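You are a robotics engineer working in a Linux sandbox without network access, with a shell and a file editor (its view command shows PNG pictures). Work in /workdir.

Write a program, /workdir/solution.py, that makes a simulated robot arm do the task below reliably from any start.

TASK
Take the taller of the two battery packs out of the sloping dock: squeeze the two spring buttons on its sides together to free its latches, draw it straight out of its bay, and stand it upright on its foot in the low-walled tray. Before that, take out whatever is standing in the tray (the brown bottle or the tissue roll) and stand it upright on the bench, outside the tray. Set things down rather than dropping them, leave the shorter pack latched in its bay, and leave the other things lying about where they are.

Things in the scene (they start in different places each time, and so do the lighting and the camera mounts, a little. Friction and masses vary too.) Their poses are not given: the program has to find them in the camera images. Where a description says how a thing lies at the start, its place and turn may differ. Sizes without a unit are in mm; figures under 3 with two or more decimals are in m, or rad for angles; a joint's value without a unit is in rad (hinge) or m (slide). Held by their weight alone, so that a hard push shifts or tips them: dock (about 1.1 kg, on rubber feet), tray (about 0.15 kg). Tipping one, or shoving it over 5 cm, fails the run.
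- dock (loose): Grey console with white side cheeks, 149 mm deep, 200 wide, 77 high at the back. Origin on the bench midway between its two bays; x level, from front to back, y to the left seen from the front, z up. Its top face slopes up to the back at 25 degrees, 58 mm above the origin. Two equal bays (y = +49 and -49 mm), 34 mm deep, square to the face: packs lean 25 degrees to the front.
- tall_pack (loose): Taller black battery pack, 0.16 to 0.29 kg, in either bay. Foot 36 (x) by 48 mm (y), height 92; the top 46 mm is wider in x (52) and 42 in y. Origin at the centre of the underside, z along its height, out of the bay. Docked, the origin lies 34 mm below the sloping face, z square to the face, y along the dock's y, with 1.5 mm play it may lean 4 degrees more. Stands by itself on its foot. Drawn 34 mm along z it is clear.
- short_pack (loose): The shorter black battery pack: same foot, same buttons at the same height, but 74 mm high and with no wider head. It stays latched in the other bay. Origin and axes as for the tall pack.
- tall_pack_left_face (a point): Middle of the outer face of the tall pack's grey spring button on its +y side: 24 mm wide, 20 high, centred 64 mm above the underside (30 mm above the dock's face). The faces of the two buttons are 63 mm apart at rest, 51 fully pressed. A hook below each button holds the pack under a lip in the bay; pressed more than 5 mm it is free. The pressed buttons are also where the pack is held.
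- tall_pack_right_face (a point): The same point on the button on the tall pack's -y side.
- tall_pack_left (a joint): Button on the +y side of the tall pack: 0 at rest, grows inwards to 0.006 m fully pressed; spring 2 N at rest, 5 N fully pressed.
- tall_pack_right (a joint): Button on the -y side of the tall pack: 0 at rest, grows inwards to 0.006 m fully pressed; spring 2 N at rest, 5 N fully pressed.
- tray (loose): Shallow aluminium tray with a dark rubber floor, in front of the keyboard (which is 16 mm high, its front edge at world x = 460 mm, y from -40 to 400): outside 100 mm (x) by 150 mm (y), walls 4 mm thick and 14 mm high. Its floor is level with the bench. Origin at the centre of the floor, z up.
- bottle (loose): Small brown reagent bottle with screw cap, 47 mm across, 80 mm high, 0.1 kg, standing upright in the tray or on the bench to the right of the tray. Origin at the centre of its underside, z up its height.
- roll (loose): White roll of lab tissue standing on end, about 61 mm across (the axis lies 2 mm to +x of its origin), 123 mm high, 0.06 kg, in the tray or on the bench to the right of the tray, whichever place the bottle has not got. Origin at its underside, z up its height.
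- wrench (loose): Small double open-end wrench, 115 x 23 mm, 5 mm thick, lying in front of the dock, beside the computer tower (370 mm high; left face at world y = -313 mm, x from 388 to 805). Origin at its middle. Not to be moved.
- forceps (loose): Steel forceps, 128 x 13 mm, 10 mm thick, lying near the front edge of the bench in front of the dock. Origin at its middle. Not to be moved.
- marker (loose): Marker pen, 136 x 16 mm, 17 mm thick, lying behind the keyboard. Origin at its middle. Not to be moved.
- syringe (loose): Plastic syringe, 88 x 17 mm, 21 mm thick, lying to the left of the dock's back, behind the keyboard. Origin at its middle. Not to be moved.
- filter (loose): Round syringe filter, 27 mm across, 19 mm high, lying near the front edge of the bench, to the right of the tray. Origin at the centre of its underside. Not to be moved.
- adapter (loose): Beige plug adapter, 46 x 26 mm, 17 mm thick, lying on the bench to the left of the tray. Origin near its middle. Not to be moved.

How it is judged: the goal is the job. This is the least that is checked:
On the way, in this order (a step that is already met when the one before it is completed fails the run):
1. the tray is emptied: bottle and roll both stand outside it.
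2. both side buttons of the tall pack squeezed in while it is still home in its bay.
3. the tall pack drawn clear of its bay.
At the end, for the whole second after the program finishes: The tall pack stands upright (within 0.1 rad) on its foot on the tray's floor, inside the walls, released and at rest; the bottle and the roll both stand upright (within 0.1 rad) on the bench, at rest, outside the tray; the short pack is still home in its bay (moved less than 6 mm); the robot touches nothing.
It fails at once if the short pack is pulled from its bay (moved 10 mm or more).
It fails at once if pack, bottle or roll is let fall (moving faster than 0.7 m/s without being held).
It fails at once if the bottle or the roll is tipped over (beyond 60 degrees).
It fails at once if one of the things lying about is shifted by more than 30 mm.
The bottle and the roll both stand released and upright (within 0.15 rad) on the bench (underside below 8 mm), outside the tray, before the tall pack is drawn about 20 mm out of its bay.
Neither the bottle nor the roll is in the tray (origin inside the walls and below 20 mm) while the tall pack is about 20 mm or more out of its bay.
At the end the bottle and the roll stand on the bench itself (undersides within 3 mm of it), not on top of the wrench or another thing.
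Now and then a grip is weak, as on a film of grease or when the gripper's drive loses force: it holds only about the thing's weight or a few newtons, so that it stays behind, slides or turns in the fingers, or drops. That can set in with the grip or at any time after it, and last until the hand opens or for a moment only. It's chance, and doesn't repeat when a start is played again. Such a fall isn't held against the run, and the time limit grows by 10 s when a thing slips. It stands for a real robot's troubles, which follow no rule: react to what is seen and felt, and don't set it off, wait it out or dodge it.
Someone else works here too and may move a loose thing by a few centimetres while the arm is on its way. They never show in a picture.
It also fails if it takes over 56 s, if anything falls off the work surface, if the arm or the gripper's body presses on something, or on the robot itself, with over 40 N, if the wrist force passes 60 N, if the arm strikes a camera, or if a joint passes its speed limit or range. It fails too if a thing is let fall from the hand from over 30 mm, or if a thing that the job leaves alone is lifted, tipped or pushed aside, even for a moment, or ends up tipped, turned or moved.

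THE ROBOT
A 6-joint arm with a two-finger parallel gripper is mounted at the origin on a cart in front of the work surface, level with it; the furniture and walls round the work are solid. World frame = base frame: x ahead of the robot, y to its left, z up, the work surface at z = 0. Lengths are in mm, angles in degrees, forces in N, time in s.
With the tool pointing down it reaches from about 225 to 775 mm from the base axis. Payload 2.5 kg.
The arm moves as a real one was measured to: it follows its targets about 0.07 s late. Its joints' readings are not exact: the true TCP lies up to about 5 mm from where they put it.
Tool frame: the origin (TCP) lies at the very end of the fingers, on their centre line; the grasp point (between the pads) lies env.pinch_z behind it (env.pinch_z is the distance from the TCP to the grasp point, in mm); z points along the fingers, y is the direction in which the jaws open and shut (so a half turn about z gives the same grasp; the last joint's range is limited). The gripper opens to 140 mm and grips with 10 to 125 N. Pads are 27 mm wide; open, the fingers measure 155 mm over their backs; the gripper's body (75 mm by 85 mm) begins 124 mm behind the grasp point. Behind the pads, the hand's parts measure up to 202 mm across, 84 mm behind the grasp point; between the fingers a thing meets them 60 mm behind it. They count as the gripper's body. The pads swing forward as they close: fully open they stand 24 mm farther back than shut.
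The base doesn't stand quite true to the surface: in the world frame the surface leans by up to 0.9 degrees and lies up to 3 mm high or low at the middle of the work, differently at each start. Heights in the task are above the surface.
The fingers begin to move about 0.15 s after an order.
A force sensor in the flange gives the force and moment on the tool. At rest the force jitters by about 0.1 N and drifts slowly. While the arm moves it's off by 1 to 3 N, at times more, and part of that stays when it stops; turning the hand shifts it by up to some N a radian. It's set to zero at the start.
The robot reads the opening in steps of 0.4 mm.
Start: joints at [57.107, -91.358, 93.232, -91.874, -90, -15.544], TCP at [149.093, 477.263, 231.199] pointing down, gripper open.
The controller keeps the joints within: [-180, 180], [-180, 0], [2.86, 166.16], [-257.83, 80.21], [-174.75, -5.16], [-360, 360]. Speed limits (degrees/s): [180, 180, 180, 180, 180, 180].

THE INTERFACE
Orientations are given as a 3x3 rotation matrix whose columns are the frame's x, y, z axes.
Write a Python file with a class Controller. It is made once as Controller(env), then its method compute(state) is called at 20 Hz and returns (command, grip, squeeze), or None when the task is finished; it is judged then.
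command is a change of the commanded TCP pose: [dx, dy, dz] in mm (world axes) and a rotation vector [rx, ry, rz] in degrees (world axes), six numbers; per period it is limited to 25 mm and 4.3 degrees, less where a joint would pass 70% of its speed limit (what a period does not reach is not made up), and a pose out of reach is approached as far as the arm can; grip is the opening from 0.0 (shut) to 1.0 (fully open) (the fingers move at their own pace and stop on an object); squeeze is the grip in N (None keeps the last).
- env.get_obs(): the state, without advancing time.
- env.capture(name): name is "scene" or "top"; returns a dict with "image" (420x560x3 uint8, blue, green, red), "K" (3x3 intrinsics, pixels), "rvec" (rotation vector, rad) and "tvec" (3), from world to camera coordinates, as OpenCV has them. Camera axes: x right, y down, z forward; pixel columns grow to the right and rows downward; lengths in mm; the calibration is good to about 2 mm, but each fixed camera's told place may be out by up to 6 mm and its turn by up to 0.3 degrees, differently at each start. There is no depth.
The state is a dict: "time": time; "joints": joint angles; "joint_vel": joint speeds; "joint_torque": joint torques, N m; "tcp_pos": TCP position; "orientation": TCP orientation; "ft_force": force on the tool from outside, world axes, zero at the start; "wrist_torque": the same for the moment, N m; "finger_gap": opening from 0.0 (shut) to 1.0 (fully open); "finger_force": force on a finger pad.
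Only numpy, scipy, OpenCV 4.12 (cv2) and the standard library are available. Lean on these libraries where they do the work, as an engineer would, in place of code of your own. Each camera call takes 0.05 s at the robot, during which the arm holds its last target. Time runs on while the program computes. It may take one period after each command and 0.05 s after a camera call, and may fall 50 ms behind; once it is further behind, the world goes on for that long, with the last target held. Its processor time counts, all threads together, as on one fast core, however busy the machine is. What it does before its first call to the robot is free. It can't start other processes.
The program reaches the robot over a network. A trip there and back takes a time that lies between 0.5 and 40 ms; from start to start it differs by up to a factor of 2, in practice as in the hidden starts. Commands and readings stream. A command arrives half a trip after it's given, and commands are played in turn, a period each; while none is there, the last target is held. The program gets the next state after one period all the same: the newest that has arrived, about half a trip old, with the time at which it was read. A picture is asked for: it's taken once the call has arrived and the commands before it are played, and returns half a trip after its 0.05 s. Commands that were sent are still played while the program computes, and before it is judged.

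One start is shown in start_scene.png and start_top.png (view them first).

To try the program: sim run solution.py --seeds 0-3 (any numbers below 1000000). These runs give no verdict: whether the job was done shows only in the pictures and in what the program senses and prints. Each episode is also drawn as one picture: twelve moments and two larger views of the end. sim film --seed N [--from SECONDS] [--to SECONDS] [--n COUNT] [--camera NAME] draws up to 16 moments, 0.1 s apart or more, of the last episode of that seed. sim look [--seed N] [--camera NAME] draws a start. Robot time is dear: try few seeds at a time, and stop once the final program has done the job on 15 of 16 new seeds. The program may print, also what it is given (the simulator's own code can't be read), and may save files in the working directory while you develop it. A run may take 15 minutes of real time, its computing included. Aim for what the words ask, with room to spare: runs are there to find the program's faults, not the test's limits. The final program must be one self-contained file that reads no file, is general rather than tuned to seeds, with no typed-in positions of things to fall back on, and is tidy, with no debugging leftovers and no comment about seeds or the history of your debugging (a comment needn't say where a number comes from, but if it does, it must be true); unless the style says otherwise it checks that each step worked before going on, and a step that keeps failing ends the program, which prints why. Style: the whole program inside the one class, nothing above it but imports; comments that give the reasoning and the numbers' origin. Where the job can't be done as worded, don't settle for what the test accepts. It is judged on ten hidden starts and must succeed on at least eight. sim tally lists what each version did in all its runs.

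View /workdir/start_scene.png

View /workdir/start_top.png

```bash
cd /workdir; ls -la; sim --help; sim run --help; sim look --help; sim film --help; nproc; python3 -c "import cv2,scipy,numpy;print(cv2.__version__,scipy.__version__,numpy.__version__)"; pip list 2>/dev/null
```

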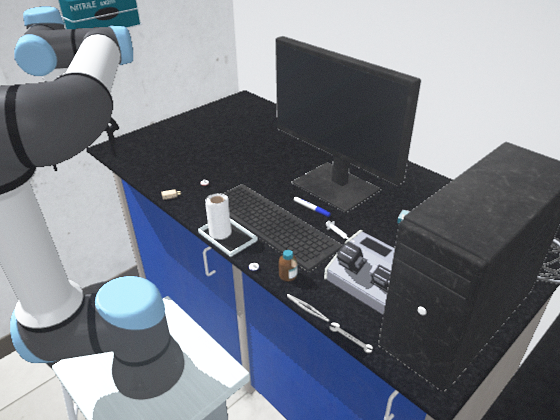

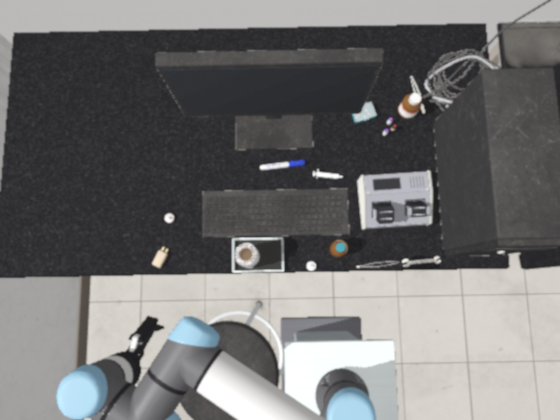

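```text
total 628
drwxr-xr-x  3 agent agent   4096 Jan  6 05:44 .
drwxr-xr-x 23 root  root    4096 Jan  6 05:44 ..
drwxr-xr-x  2 agent agent   4096 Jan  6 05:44 pics
-rw-r--r--  1 agent agent 374506 Jan  1  1970 start_scene.png
-rw-r--r--  1 agent agent 253369 Jan  1  1970 start_top.png
usage: sim [-h] {run,look,film,tally} ...

positional arguments:
  {run,look,film,tally}

options:
  -h, --help            show this help message and exit
usage: sim run [-h] [--seeds SEEDS] [--film] program

positional arguments:
  program

options:
  -h, --help     show this help message and exit
  --seeds SEEDS
  --film
usage: sim look [-h] [--seed SEED] [--camera CAMERA]

options:
  -h, --help       show this help message and exit
  --seed SEED
  --camera CAMERA
usage: sim film [-h] [--seed SEED] [--from START] [--to STOP] [--n N]
                [--camera CAMERA]

options:
  -h, --help       show this help message and exit
  --seed SEED
  --from START
  --to STOP
  --n N
  --camera CAMERA
4
4.12.0 1.16.1 2.3.5
```

```bash
cd /workdir; mkdir -p data; cat > cap.py <<'E'
import numpy as np, pickle, time, os
class Controller:
    def __init__(s, env):
        s.env=env
        d={n:[env.capture(n) for _ in range(3)] for n in ("scene","top")}
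        d['obs']=env.get_obs()
        print(env.pinch_z, [a for a in dir(env) if not a.startswith('_')])
        print(d['obs'])
        for n in ("scene","top"): print({k:v for k,v in d[n][0].items() if k!='image'})
        pickle.dump(d,open('data/cap_%d.pkl'%time.time_ns(),'wb'))
    def compute(s,state): return None
E
time sim run cap.py --seeds 0-3; ls data pics; sim look --seed 1; sim look --seed 1 --camera foo
```

```text
seed 0: ran (1.74 s)
  peaks (forces smoothed over 0.04 s; joint_speed as a share of its limit): {'wrist_N': 0.03, 'joint_speed': 0.0}
  printed:
    18.8 ['PlanningError', 'capture', 'get_obs', 'pinch_z']
    {'time': 0.4333, 'joints': array([ 57.10647426, -91.35812043,  93.23169242, -91.87378245,
           -90.00021046, -15.5441158 ]), 'joint_vel': array([-0.00603009, -0.00895056,  0.01359743,  0.01749853, -0.04613952,
            0.01443285]), 'joint_torque': array([ 4.60275593e-03, -2.29124021e+01, -2.37324544e+01, -2.66268716e+00,
            2.50541351e-02,  2.64644137e-02]), 'tcp_pos': array([149.09529683, 477.26203214, 231.1988611 ]), 'orientation': array([[ 2.98198117e-01,  9.54503998e-01,  5.07916406e-06],
           [ 9.54503998e-01, -2.98198117e-01,  1.08947875e-06],
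           [ 2.55450898e-06,  4.52320189e-06, -1.00000000e+00]]), 'ft_force': array([-0.06403176,  0.08102652, -0.04999375]), 'wrist_torque': array([ 0.00718757,  0.00129527, -0.00016387]), 'finger_force': 0.0, 'finger_gap': 0.9986571428571427}
    {'K': array([[482.93892566,   0.        , 284.89681098],
           [  0.        , 482.93892566, 210.77597767],
           [  0.        ,   0.        ,   1.        ]]), 'rvec': array([ 2.06446114, -0.82759477,  0.37872147]), 'tvec': array([-288.28972153,  333.84260284, 1044.87699738])}
    {'K': array([[456.99247032,   0.        , 281.99018626],
           [  0.        , 456.99247032, 208.74817874],
           [  0.        ,   0.        ,   1.        ]]), 'rvec': array([ 2.14425309, -2.1396099 ,  0.15123543]), 'tvec': array([ 156.79179043,  547.34875307, 1315.45863539])}
seed 1: ran (1.77 s)
  peaks (forces smoothed over 0.04 s; joint_speed as a share of its limit): {'wrist_N': 0.02, 'joint_speed': 0.0}
  printed:
    18.8 ['PlanningError', 'capture', 'get_obs', 'pinch_z']
    {'time': 0.4583, 'joints': array([ 57.10647426, -91.35812043,  93.23169242, -91.87378245,
           -90.00021046, -15.5441158 ]), 'joint_vel': array([ 0.02073258, -0.01216756, -0.04709198,  0.05577485, -0.05366896,
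            0.02953807]), 'joint_torque': array([-3.61919542e-01, -2.22941036e+01, -2.37133920e+01, -2.70323950e+00,
           -4.27579546e-02, -1.30244624e-02]), 'tcp_pos': array([149.09529683, 477.26203214, 231.1988611 ]), 'orientation': array([[ 2.98198117e-01,  9.54503998e-01,  5.07916406e-06],
           [ 9.54503998e-01, -2.98198117e-01,  1.08947875e-06],
           [ 2.55450898e-06,  4.52320189e-06, -1.00000000e+00]]), 'ft_force': array([-0.29836854, -0.28799926, -0.21631566]), 'wrist_torque': array([0.00425645, 0.00031203, 0.00332097]), 'finger_force': 0.0, 'finger_gap': 0.9986571428571427}
    {'K': array([[482.93892566,   0.        , 284.89681098],
           [  0.        , 482.93892566, 210.77597767],
           [  0.        ,   0.        ,   1.        ]]), 'rvec': array([ 2.08445665, -0.81234299,  0.39356968]), 'tvec': array([-303.60182   ,  352.00000016, 1025.86592886])}
    {'K': array([[456.99247032,   0.        , 281.99018626],
           [  0.        , 456.99247032, 208.74817874],
           [  0.        ,   0.        ,   1.        ]]), 'rvec': array([ 2.14699994, -2.18778848,  0.12702455]), 'tvec': array([ 150.62113677,  511.47349909, 1329.7000465 ])}
seed 2: ran (1.72 s)
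  peaks (forces smoothed over 0.04 s; joint_speed as a share of its limit): {'wrist_N': 0.02, 'joint_speed': 0.0}
  printed:
    18.8 ['PlanningError', 'capture', 'get_obs', 'pinch_z']
    {'time': 0.4083, 'joints': array([ 57.10647426, -91.35812043,  93.23169242, -91.87378245,
           -90.00021046, -15.5441158 ]), 'joint_vel': array([-0.02099434, -0.01082687, -0.07243069,  0.04652369, -0.06062914,
           -0.00689892]), 'joint_torque': array([ 6.21029451e-02, -2.30672357e+01, -2.37636337e+01, -2.63639866e+00,
           -3.36985401e-02, -1.98202442e-03]), 'tcp_pos': array([149.09529683, 477.26203214, 231.1988611 ]), 'orientation': array([[ 2.98198117e-01,  9.54503998e-01,  5.07916406e-06],
           [ 9.54503998e-01, -2.98198117e-01,  1.08947875e-06],
           [ 2.55450898e-06,  4.52320189e-06, -1.00000000e+00]]), 'ft_force': array([-0.08891635,  0.09011986,  0.04360456]), 'wrist_torque': array([-0.00220982,  0.00068776,  0.00520586]), 'finger_force': 0.0, 'finger_gap': 0.9986571428571427}
    {'K': array([[482.93892566,   0.        , 284.89681098],
           [  0.        , 482.93892566, 210.77597767],
           [  0.        ,   0.        ,   1.        ]]), 'rvec': array([ 2.07983851, -0.79754587,  0.40399101]), 'tvec': array([-302.03315046,  321.77303755, 1048.85588046])}
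    {'K': array([[456.99247032,   0.        , 281.99018626],
           [  0.        , 456.99247032, 208.74817874],
           [  0.        ,   0.        ,   1.        ]]), 'rvec': array([ 2.10573465, -2.17081107,  0.14000571]), 'tvec': array([ 161.88484598,  525.94283357, 1338.05913944])}
seed 3: ran (1.73 s)
  peaks (forces smoothed over 0.04 s; joint_speed as a share of its limit): {'wrist_N': 0.03, 'joint_speed': 0.0}
  printed:
    18.8 ['PlanningError', 'capture', 'get_obs', 'pinch_z']
    {'time': 0.425, 'joints': array([ 57.10647426, -91.35812043,  93.23169242, -91.87378245,
           -90.00021046, -15.5441158 ]), 'joint_vel': array([-0.02535529, -0.00311434, -0.00042927,  0.01367939, -0.00688321,
            0.01959519]), 'joint_torque': array([ 4.44249916e-01, -2.31069304e+01, -2.36897556e+01, -2.57741565e+00,
            2.65132296e-02, -4.54681505e-03]), 'tcp_pos': array([149.09529683, 477.26203214, 231.1988611 ]), 'orientation': array([[ 2.98198117e-01,  9.54503998e-01,  5.07916406e-06],
           [ 9.54503998e-01, -2.98198117e-01,  1.08947875e-06],
           [ 2.55450898e-06,  4.52320189e-06, -1.00000000e+00]]), 'ft_force': array([-0.00503836,  0.15154667, -0.25187379]), 'wrist_torque': array([-0.00244913,  0.0017869 ,  0.00516512]), 'finger_force': 0.0, 'finger_gap': 0.9986571428571427}
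    {'K': array([[482.93892566,   0.        , 284.89681098],
           [  0.        , 482.93892566, 210.77597767],
           [  0.        ,   0.        ,   1.        ]]), 'rvec': array([ 2.09147691, -0.74876096,  0.42686135]), 'tvec': array([-300.35151664,  324.43805302, 1036.36085382])}
    {'K': array([[456.99247032,   0.        , 281.99018626],
           [  0.        , 456.99247032, 208.74817874],
           [  0.        ,   0.        ,   1.        ]]), 'rvec': array([ 2.12846464, -2.15622338,  0.14741092]), 'tvec': array([ 152.2437782 ,  524.34801596, 1330.61048125])}
4 run
data:
cap_1799214314439548693.pkl
cap_1799214314596356271.pkl
cap_1799214314662017678.pkl
cap_1799214314765216026.pkl

pics:
picture: /workdir/pics/look_1.png

real	0m8.880s
user	0m0.030s
sys	0m0.004s
refused: cameras: scene, top
```

```bash
cd /workdir; sim run cap.py --seeds 4-15 | grep -c ran; cat > view.py <<'E'
import numpy as np, pickle, glob, cv2
fs=sorted(glob.glob('data/cap_*.pkl'))
D=[pickle.load(open(f,'rb')) for f in fs]
def proj(c,P): return cv2.projectPoints(np.array(P,float).reshape(-1,3),c['rvec'],c['tvec'],c['K'],None)[0].reshape(-1,2)
def ortho(c,z,x0=330,x1=680,y0=-380,y1=420,s=1.5,img=None):
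    xs=np.arange(x1,x0,-1/s); ys=np.arange(y1,y0,-1/s)
    Y,X=np.meshgrid(ys,xs)
    P=np.stack([X,Y,X*0+z],-1).reshape(-1,3)
    R=cv2.Rodrigues(c['rvec'])[0]; q=(P@R.T+c['tvec'])@c['K'].T
    uv=(q[:,:2]/q[:,2:]).reshape(X.shape+(2,)).astype(np.float32)
    return cv2.remap(c['image'] if img is None else img,uv,None,cv2.INTER_CUBIC)
if __name__=='__main__':
    for d in D:
        for n in ('scene','top'):
            c=d[n][0]; R=cv2.Rodrigues(c['rvec'])[0]; print(n,(-R.T@c['tvec']).round(),np.std(d[n][0]['image'].astype(float)-d[n][1]['image']).round(2),end=' ')
        print()
    for k in range(2):
        ims=[ortho(d['top'][0],0,s=1.1) for d in D[8*k:8*k+8]]
        cv2.imwrite(f'pics/o{k}.png',np.vstack([np.hstack(ims[i:i+2]) for i in range(0,8,2)]))
        ims=[cv2.resize(d['scene'][0]['image'][170:370,170:450],None,fx=3,fy=3,interpolation=cv2.INTER_CUBIC) for d in D[8*k:8*k+6]]
        cv2.imwrite(f'pics/s{k}.png',np.vstack([np.hstack(ims[i:i+2]) for i in range(0,6,2)]))
E
python3 view.py
```

View /workdir/pics/o0.png

View /workdir/pics/s0.png

```text
12
scene [-181. -666.  890.] 3.01 top [ 364.  151. 1377.] 0.83 
scene [-215. -695.  875.] 2.94 top [ 330.  128. 1403.] 0.8 
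scene [-208. -693.  874.] 2.72 top [ 348.  149. 1383.] 0.76 
scene [-216. -678.  874.] 2.98 top [ 328.  136. 1394.] 0.79 
scene [-180. -660.  911.] 2.97 top [ 347.  126. 1407.] 0.85 
scene [-201. -669.  868.] 3.3 top [ 324.  130. 1401.] 0.87 
scene [-228. -689.  861.] 3.12 top [ 339.  142. 1372.] 0.85 
scene [-188. -661.  914.] 2.98 top [ 362.  152. 1376.] 0.83 
scene [-212. -669.  881.] 3.05 top [ 351.  137. 1409.] 0.77 
scene [-226. -657.  896.] 3.08 top [ 317.  154. 1369.] 0.81 
scene [-202. -648.  889.] 3.3 top [ 336.  151. 1400.] 0.89 
scene [-218. -665.  903.] 2.81 top [ 330.  157. 1394.] 0.86 
scene [-200. -664.  893.] 3.49 top [ 315.  151. 1404.] 0.85 
scene [-208. -665.  876.] 2.71 top [ 314.  152. 1372.] 0.78 
scene [-196. -671.  883.] 3.18 top [ 360.  129. 1383.] 0.76 
scene [-229. -682.  861.] 3.55 top [ 324.  117. 1369.] 0.85
```

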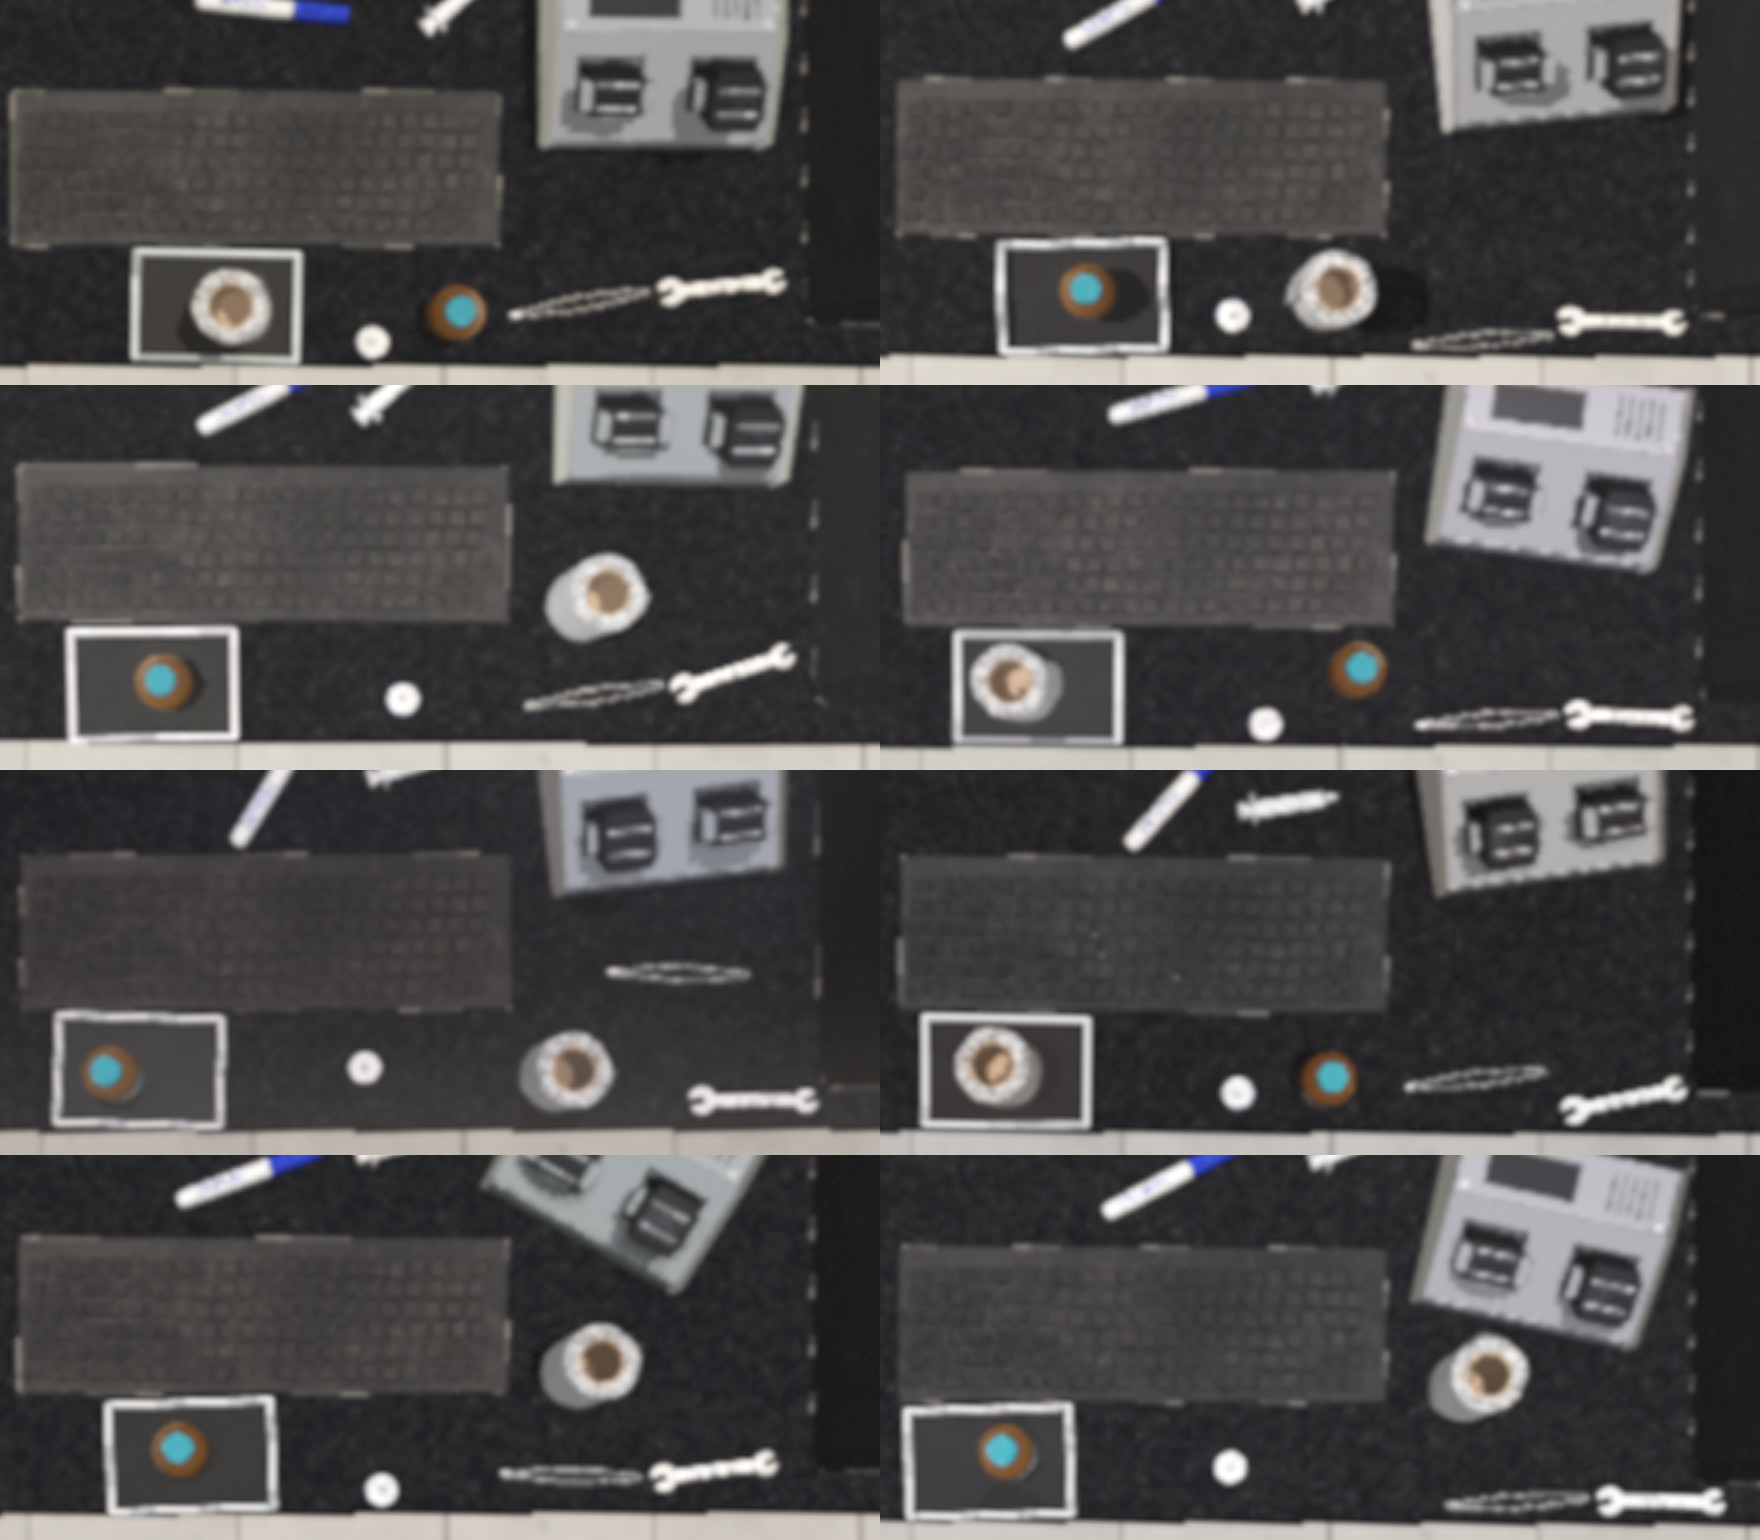

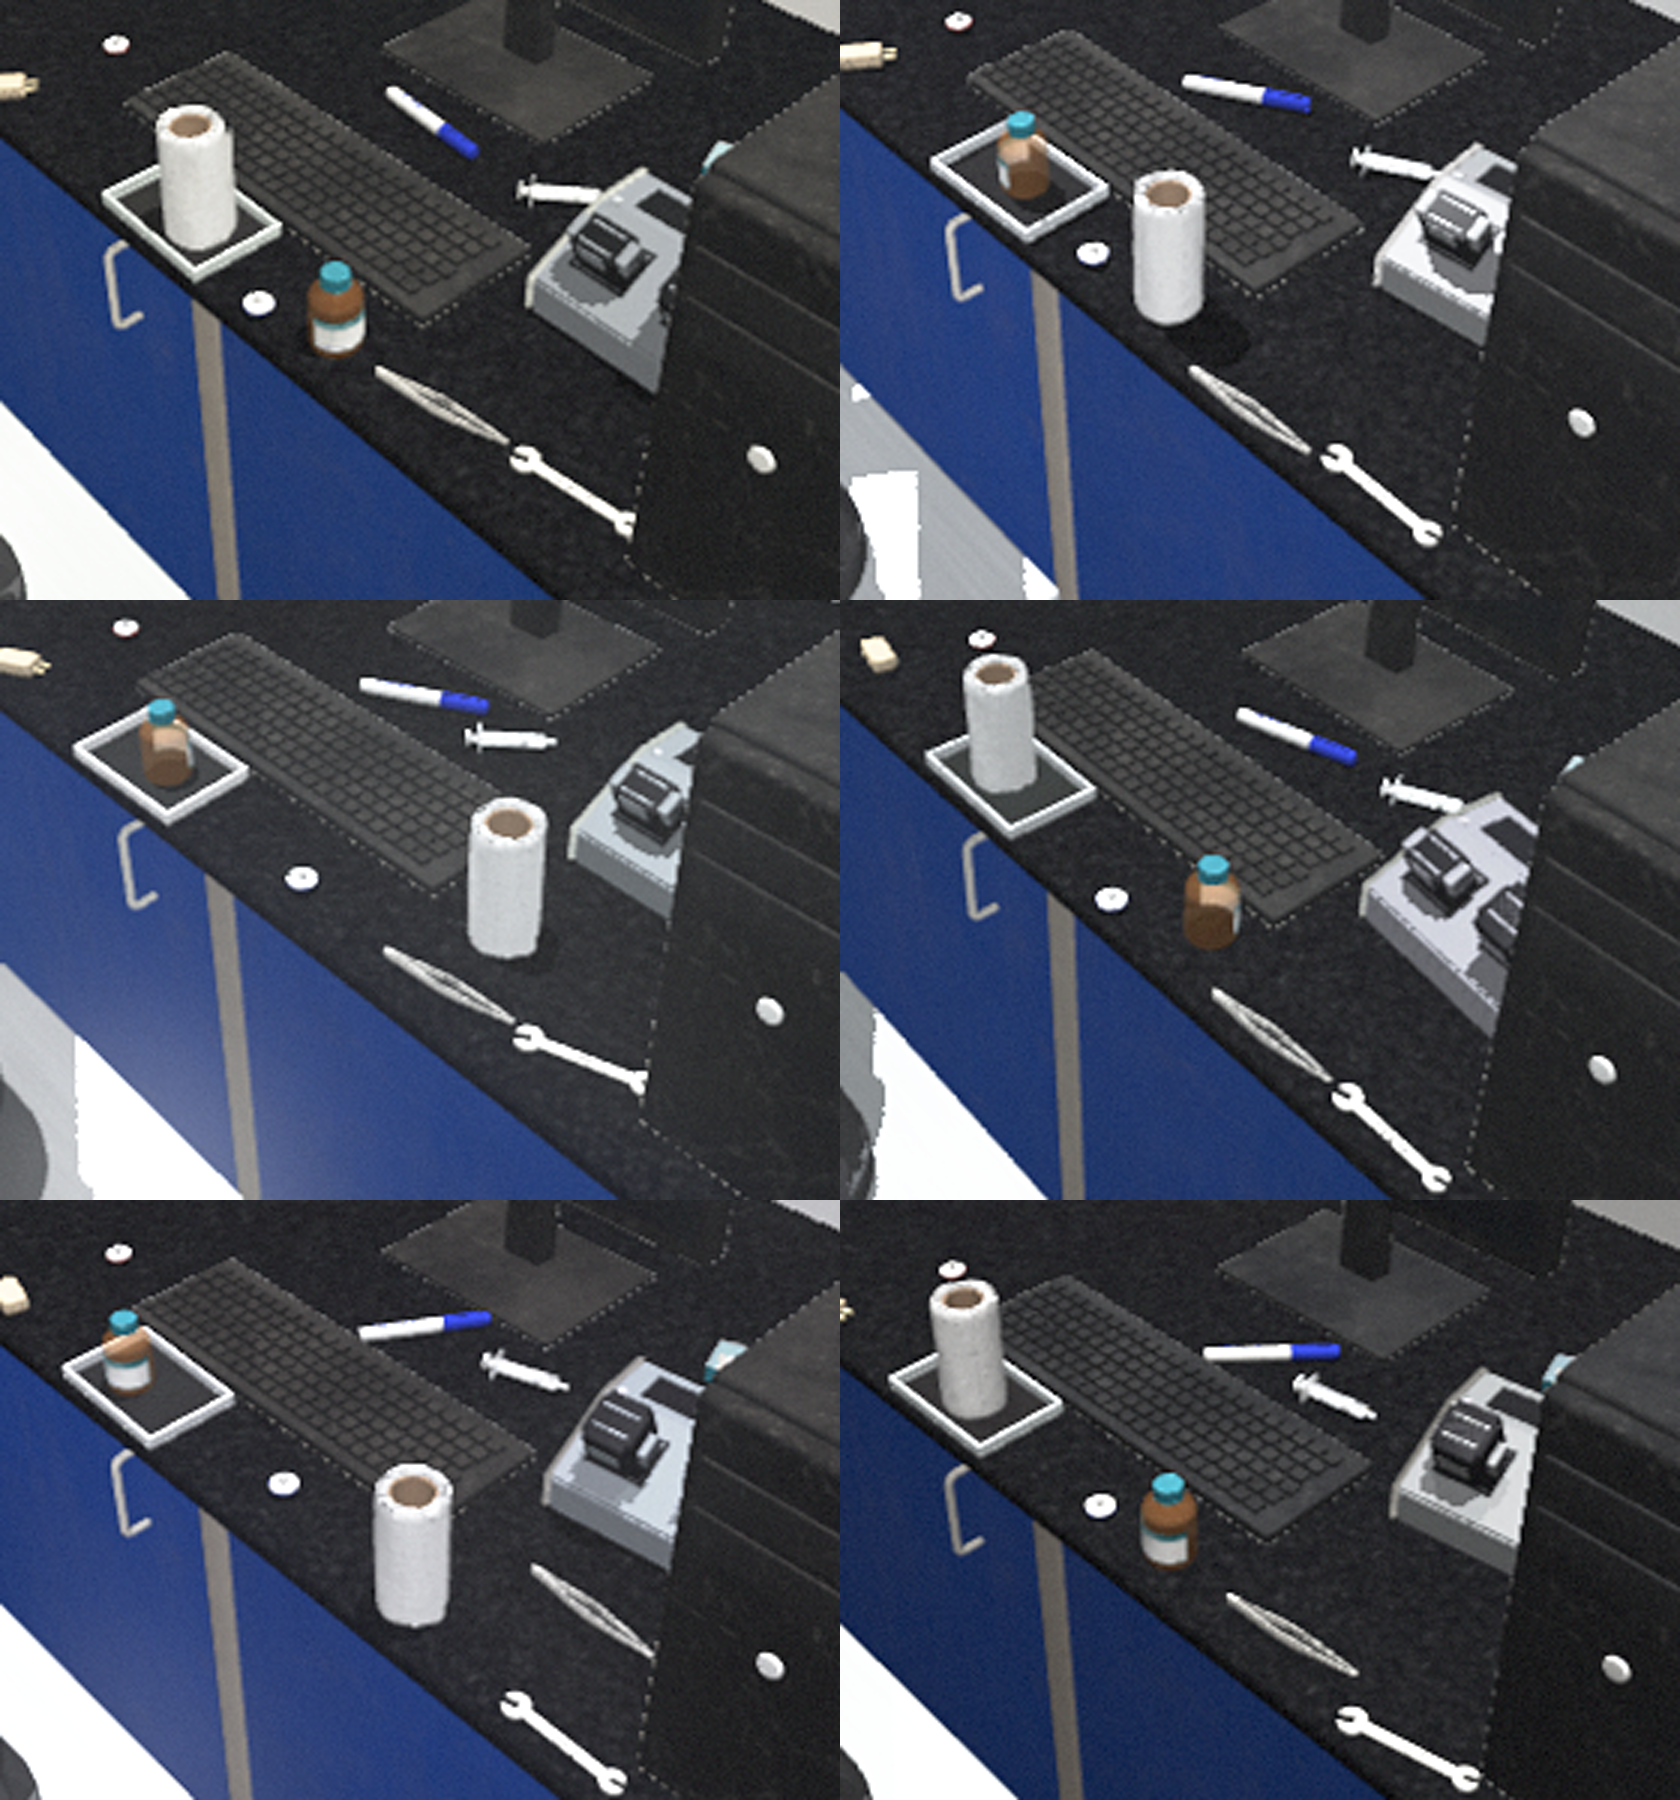

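```bash
cd /workdir; cat > v2.py <<'E'
from view import *
ims=[ortho(d['top'][0],0,330,850,-400,680,s=0.55) for d in D]
cv2.imwrite('pics/o0.png',np.vstack([np.hstack(ims[i:i+3]) for i in range(0,15,3)]))
ims=[ortho(d['top'][0],60,480,800,-330,-10,s=1.5,img=np.mean([c['image'] for c in d['top']],0).astype(np.uint8)) for d in D]
cv2.imwrite('pics/o1.png',np.vstack([np.hstack(ims[i:i+4]) for i in range(0,16,4)]))
E
python3 v2.py
```

View /workdir/pics/o0.png

View /workdir/pics/o1.png

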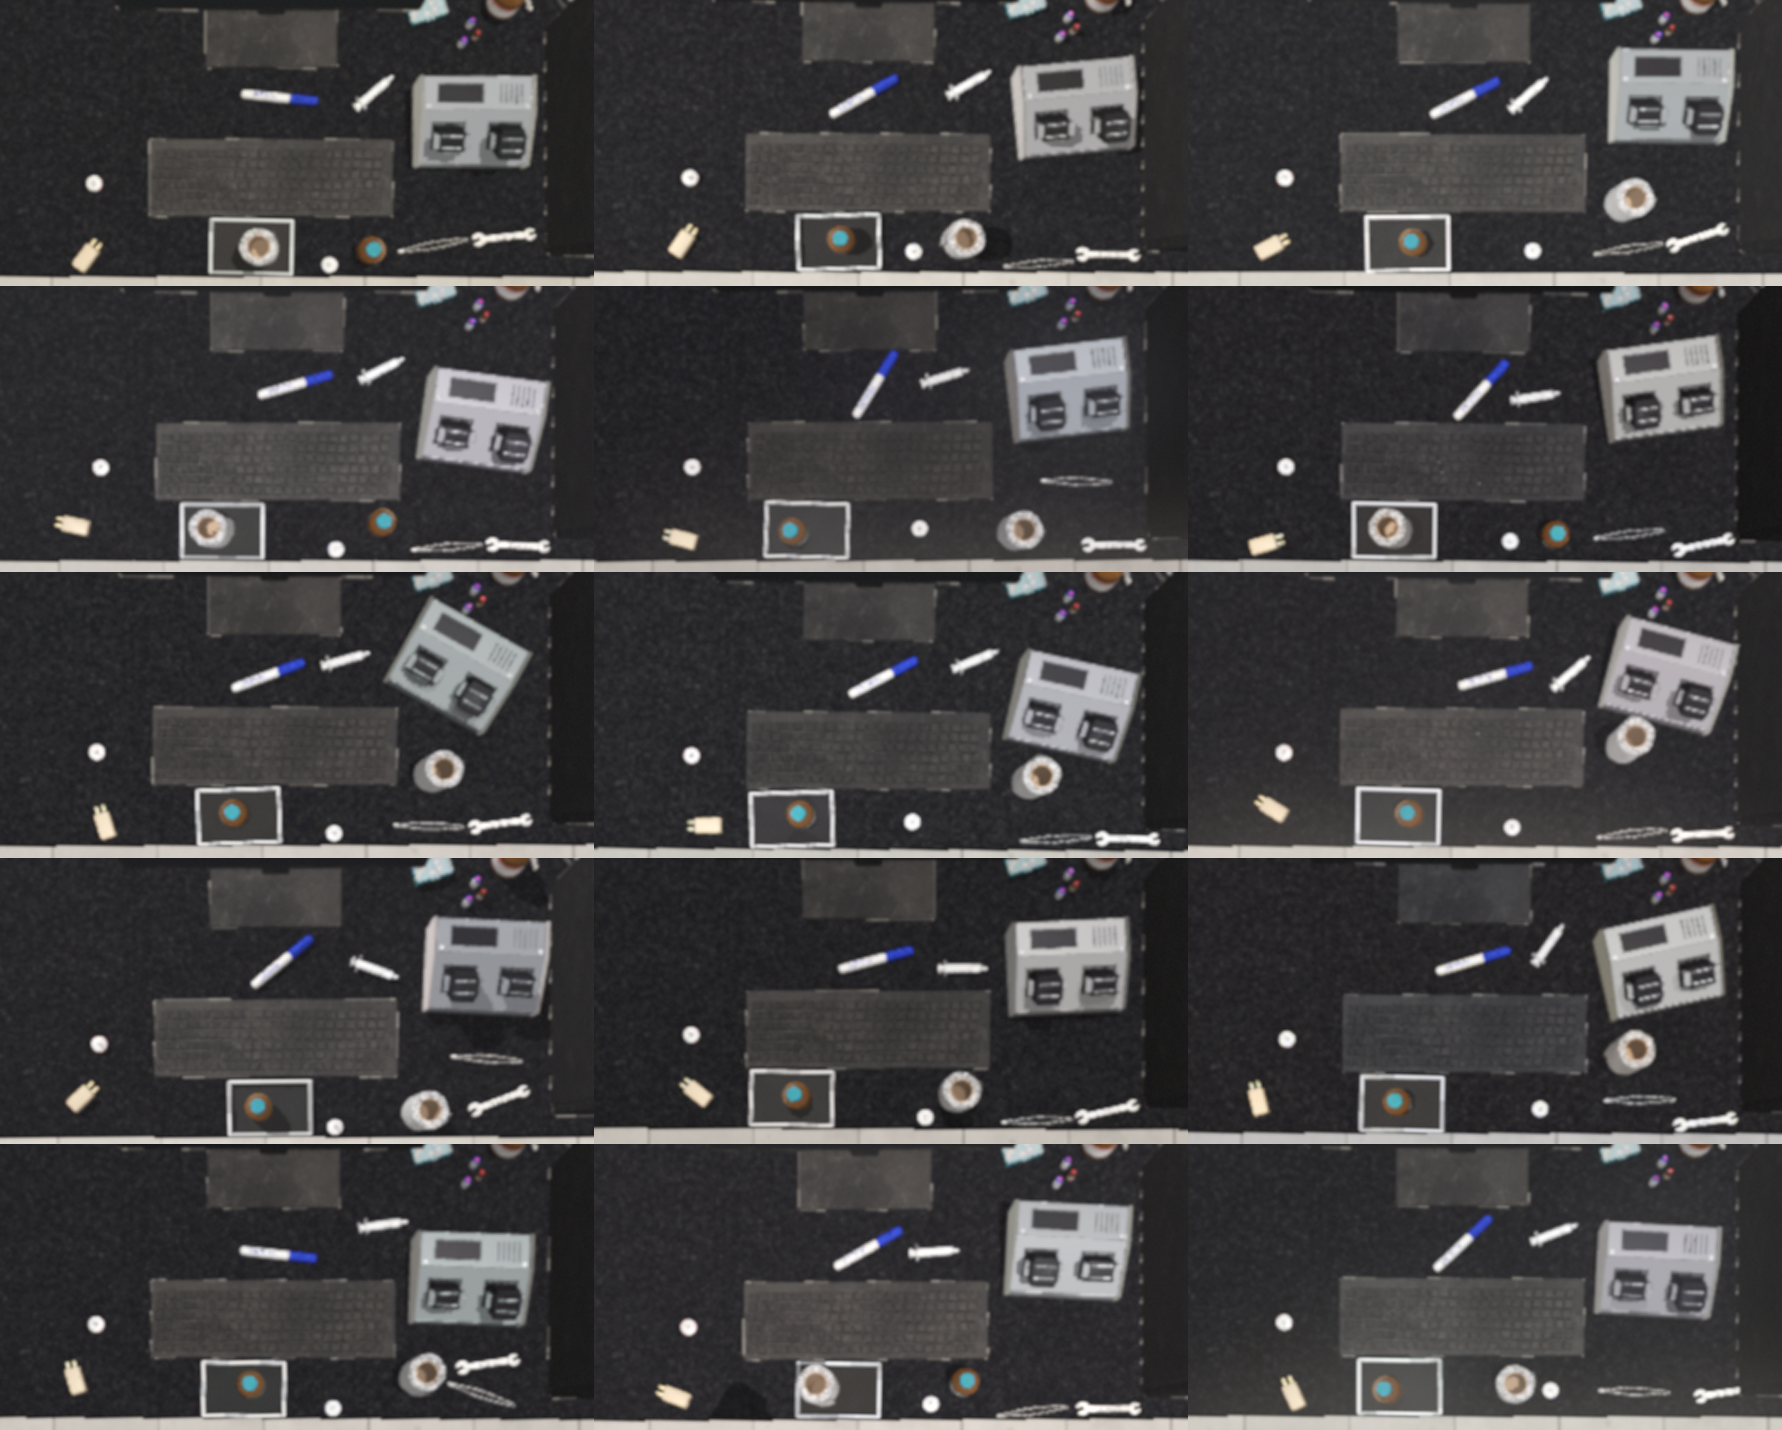

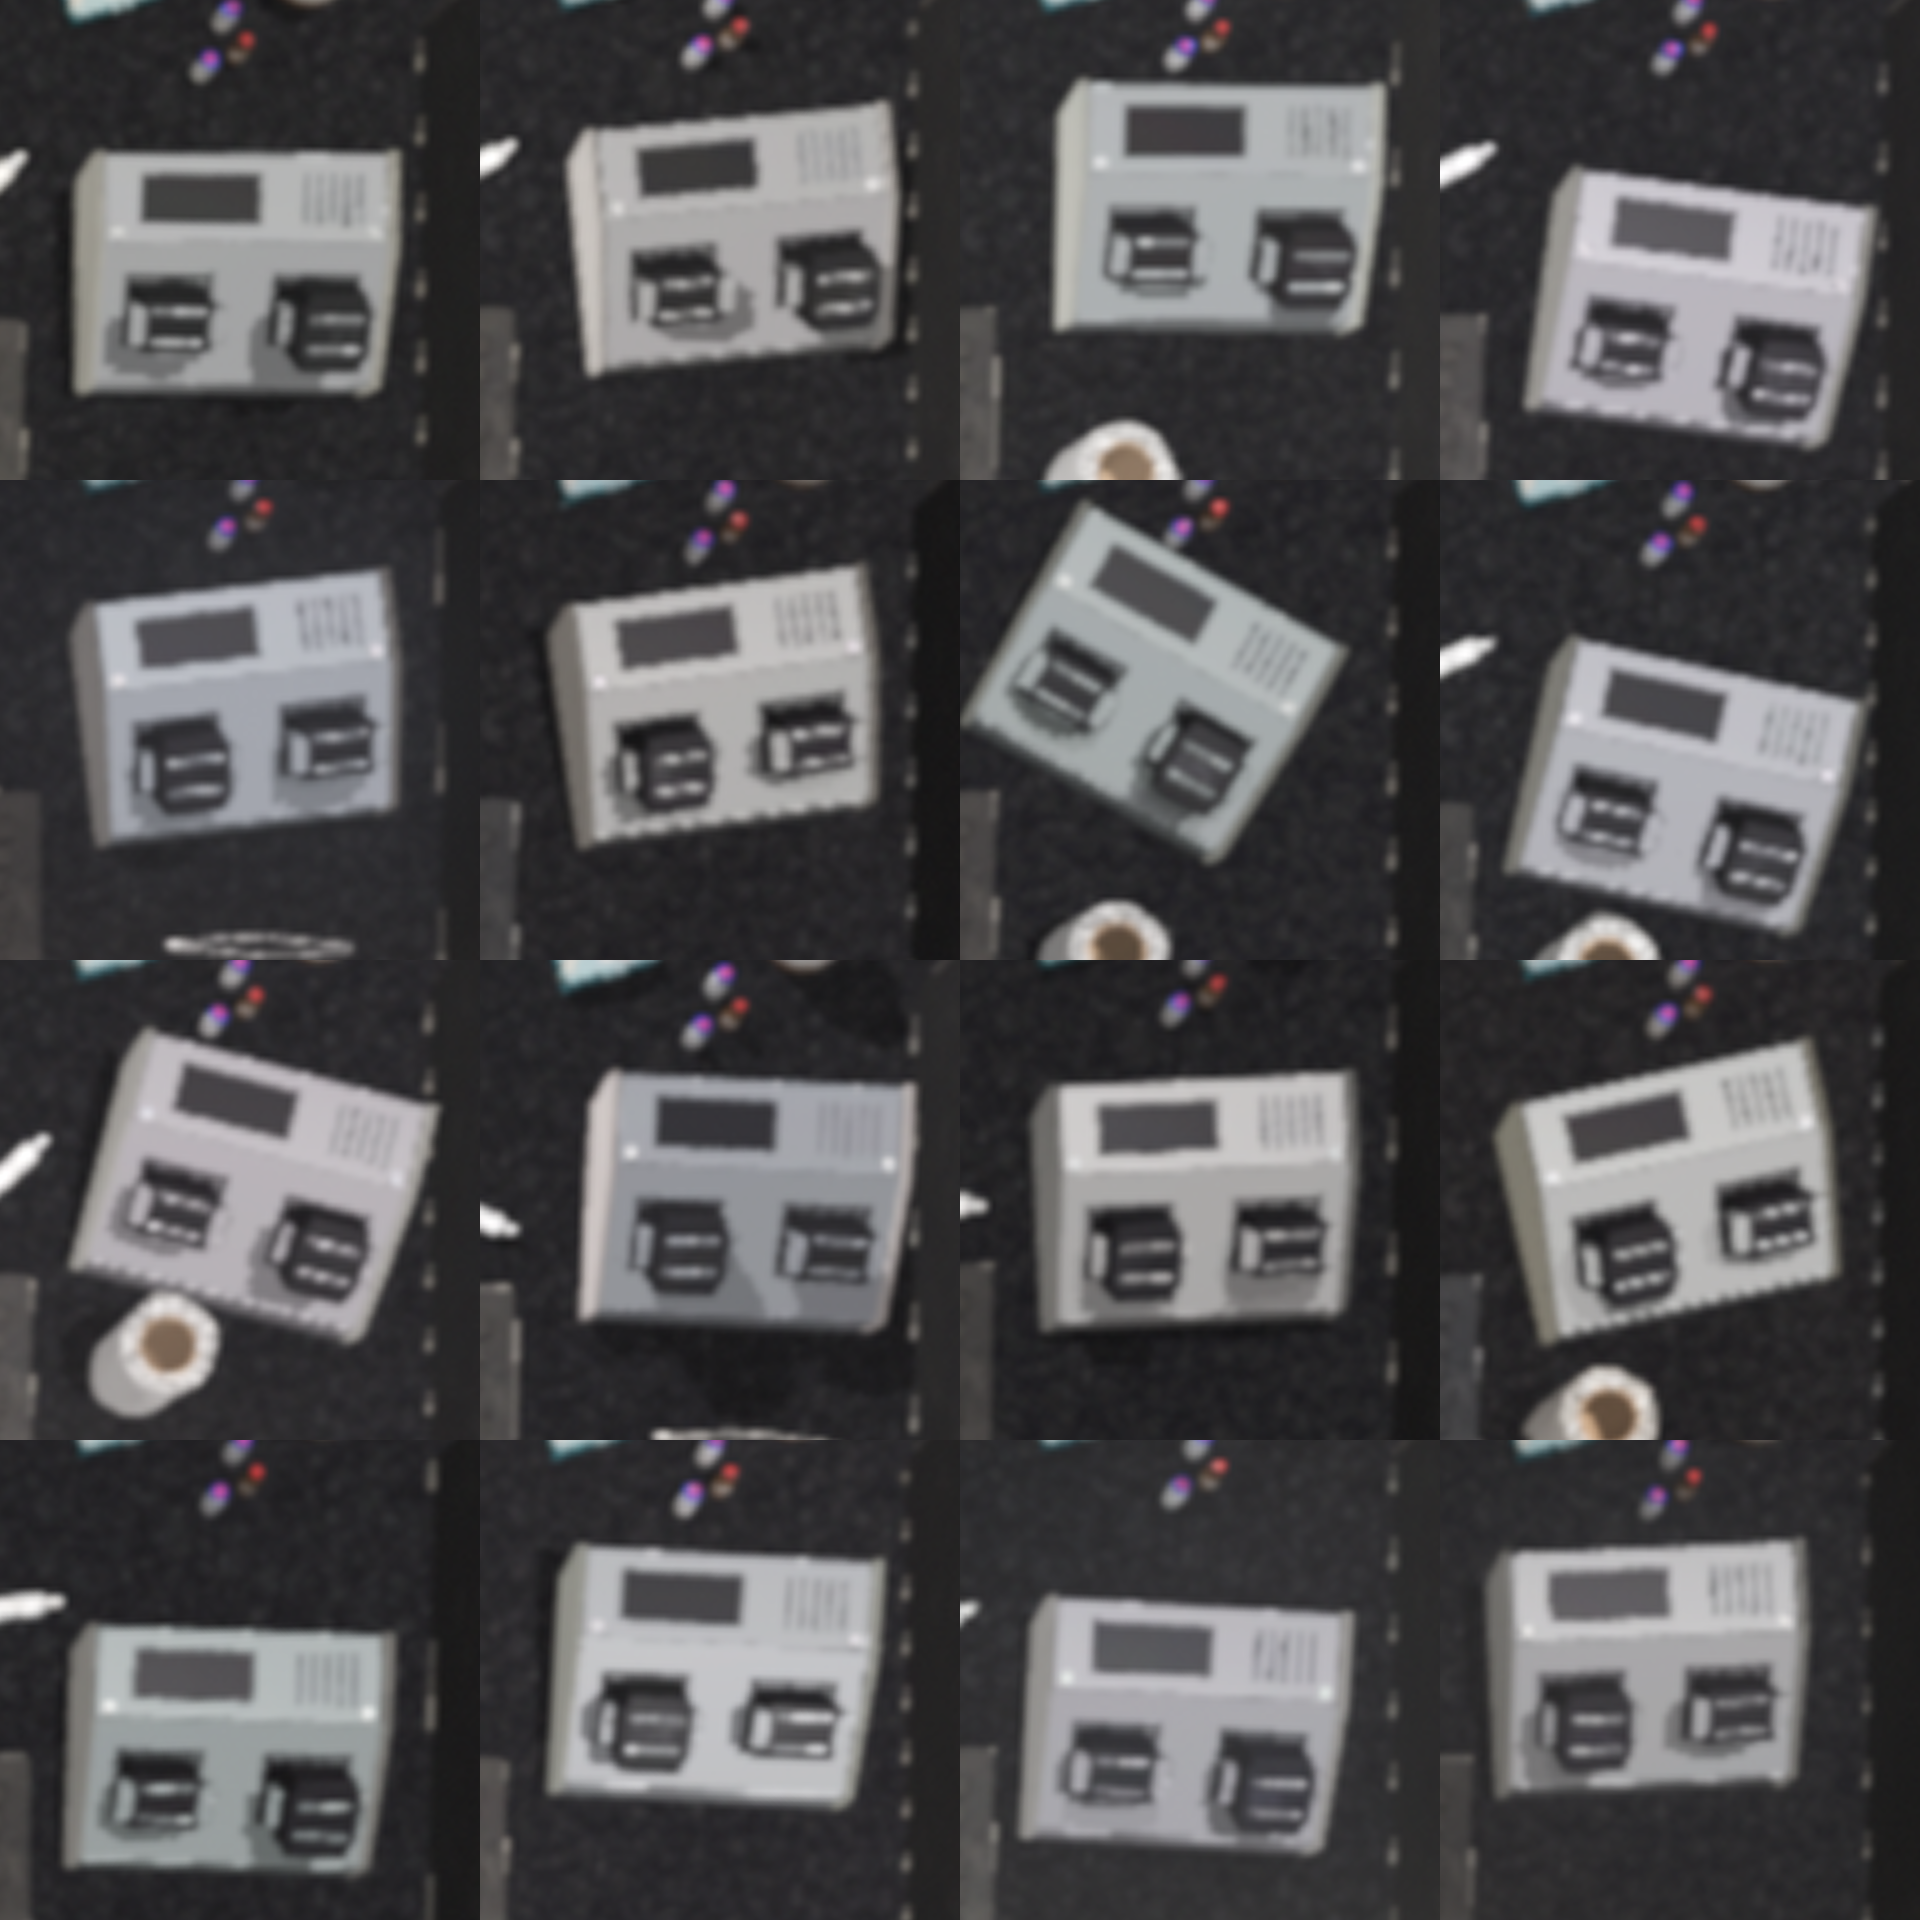

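```bash
cd /workdir; cat > fit0.py <<'E'
from view import *
from scipy.ndimage import map_coordinates
from scipy.optimize import minimize
def mean_img(d,n): return np.mean([c['image'] for c in d[n]],0)
def pr(c,P):
    R=cv2.Rodrigues(c['rvec'])[0]; q=(P@R.T+c['tvec'])@c['K'].T; return q[...,:2]/q[...,2:]
def samp(g,uv): return map_coordinates(g,[uv[...,1],uv[...,0]],order=1,mode='nearest')
# edge positions of keyboard, bench
for d in D:
    c=d['top'][0]; g=mean_img(d,'top').mean(2); out=[]
    def edge(a,b,n):
        t=np.linspace(0,1,60)[:,None,None]; s=np.arange(-20,20,.25)
        P=np.array(a)+t*(np.array(b)-np.array(a))+s[None,:,None]*np.array(n)
        p=np.median(samp(g,pr(c,P)),0); dp=p[:-12]-p[12:]; k=dp.argmax(); return s[k+6],dp[k]
    for a,b,n in [((460,-30,16),(460,130,16),(-1,0,0)),((600,-30,16),(600,130,16),(1,0,0)),((600,230,16),(600,390,16),(1,0,0)),((470,-40,16),(590,-40,16),(0,-1,0)),((470,400,16),(590,400,16),(0,1,0)),((350,-250,0),(350,0,0),(1,0,0)),((350,300,0),(350,500,0),(1,0,0))]:
        s,m=edge(a,b,n); out.append('%6.1f(%3d)'%(s*sum(n),m))
    print(*out)
d=D[0]
cv2.imwrite('pics/k.png',np.vstack([np.clip(ortho(D[i]['top'][0],16,330,640,-340,540,s=2,img=mean_img(D[i],'top').astype(np.float32))*2,0,255) for i in (0,4)]))
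E
python3 fit0.py
```

View /workdir/pics/k.png

```text
  -3.0( 15)   -4.0( 15)   -4.5( 19)    6.8( 14)    8.8( 25)   -1.8( 67)   -2.2( 66)
   5.5( 15)    4.8( 14)    6.5( 24)    0.2( 12)    3.0( 18)    5.5( 67)    8.5( 68)
   4.0( 15)    3.8( 15)    6.5( 27)   -2.0( 24)    2.5( 21)    2.0( 69)    6.5( 67)
  -1.8( 14)   -0.8( 16)    0.5( 17)   -3.2( 15)   -3.5( 22)    1.2( 64)    0.2( 65)
   4.0(  8)    1.2(  9)    0.5( 10)   -2.8(  8)    0.0(  8)    2.2( 50)    0.2( 53)
  -1.2( 11)   -3.0(  9)   -0.2( 14)   -0.5( 15)   -1.0( 15)   -1.0( 63)    2.2( 54)
   2.8( 12)    2.0( 13)    2.5( 16)    2.2( 11)    1.2( 17)    4.8( 67)    3.2( 67)
  -5.0( 13)   -6.5( 12)   -5.0( 15)    1.2( 11)    1.2( 12)   -5.2( 67)   -0.5( 46)
   0.5( 14)   -0.2( 14)    0.5( 16)    2.5( 14)    2.5( 14)    1.0( 59)    3.8( 55)
 -12.5( 14)   -7.5( 25)   -8.0( 28)   -2.2( 24)   -0.5( 18)   -4.5( 76)   -6.0( 73)
   7.8( 11)    6.8( 12)    7.2( 15)    2.2( 12)    3.0( 15)    7.2( 66)    8.5( 55)
  -3.0( 15)   -0.8( 13)   -0.5( 15)   -3.2( 10)   -2.2( 13)   -0.2( 64)    1.2( 59)
   0.2( 14)    0.0( 13)    0.2( 18)    3.0( 11)    5.0( 16)    1.0( 64)    3.8( 65)
  -1.0( 15)   -1.2( 16)   -3.0( 19)    6.2( 15)    9.0( 28)    0.8( 64)    0.0( 75)
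   4.8( 14)    3.8( 15)    4.8( 19)    1.5( 14)    1.0( 12)    4.2( 60)    7.5( 54)
 -13.5( 38)   -0.2( 16)    0.0( 20)    4.5(  8)    4.8(  8)   -0.5( 56)   -1.5( 57)
[ WARN:0@0.993] global loadsave.cpp:1063 imwrite_ Unsupported depth image for selected encoder is fallbacked to CV_8U.
```

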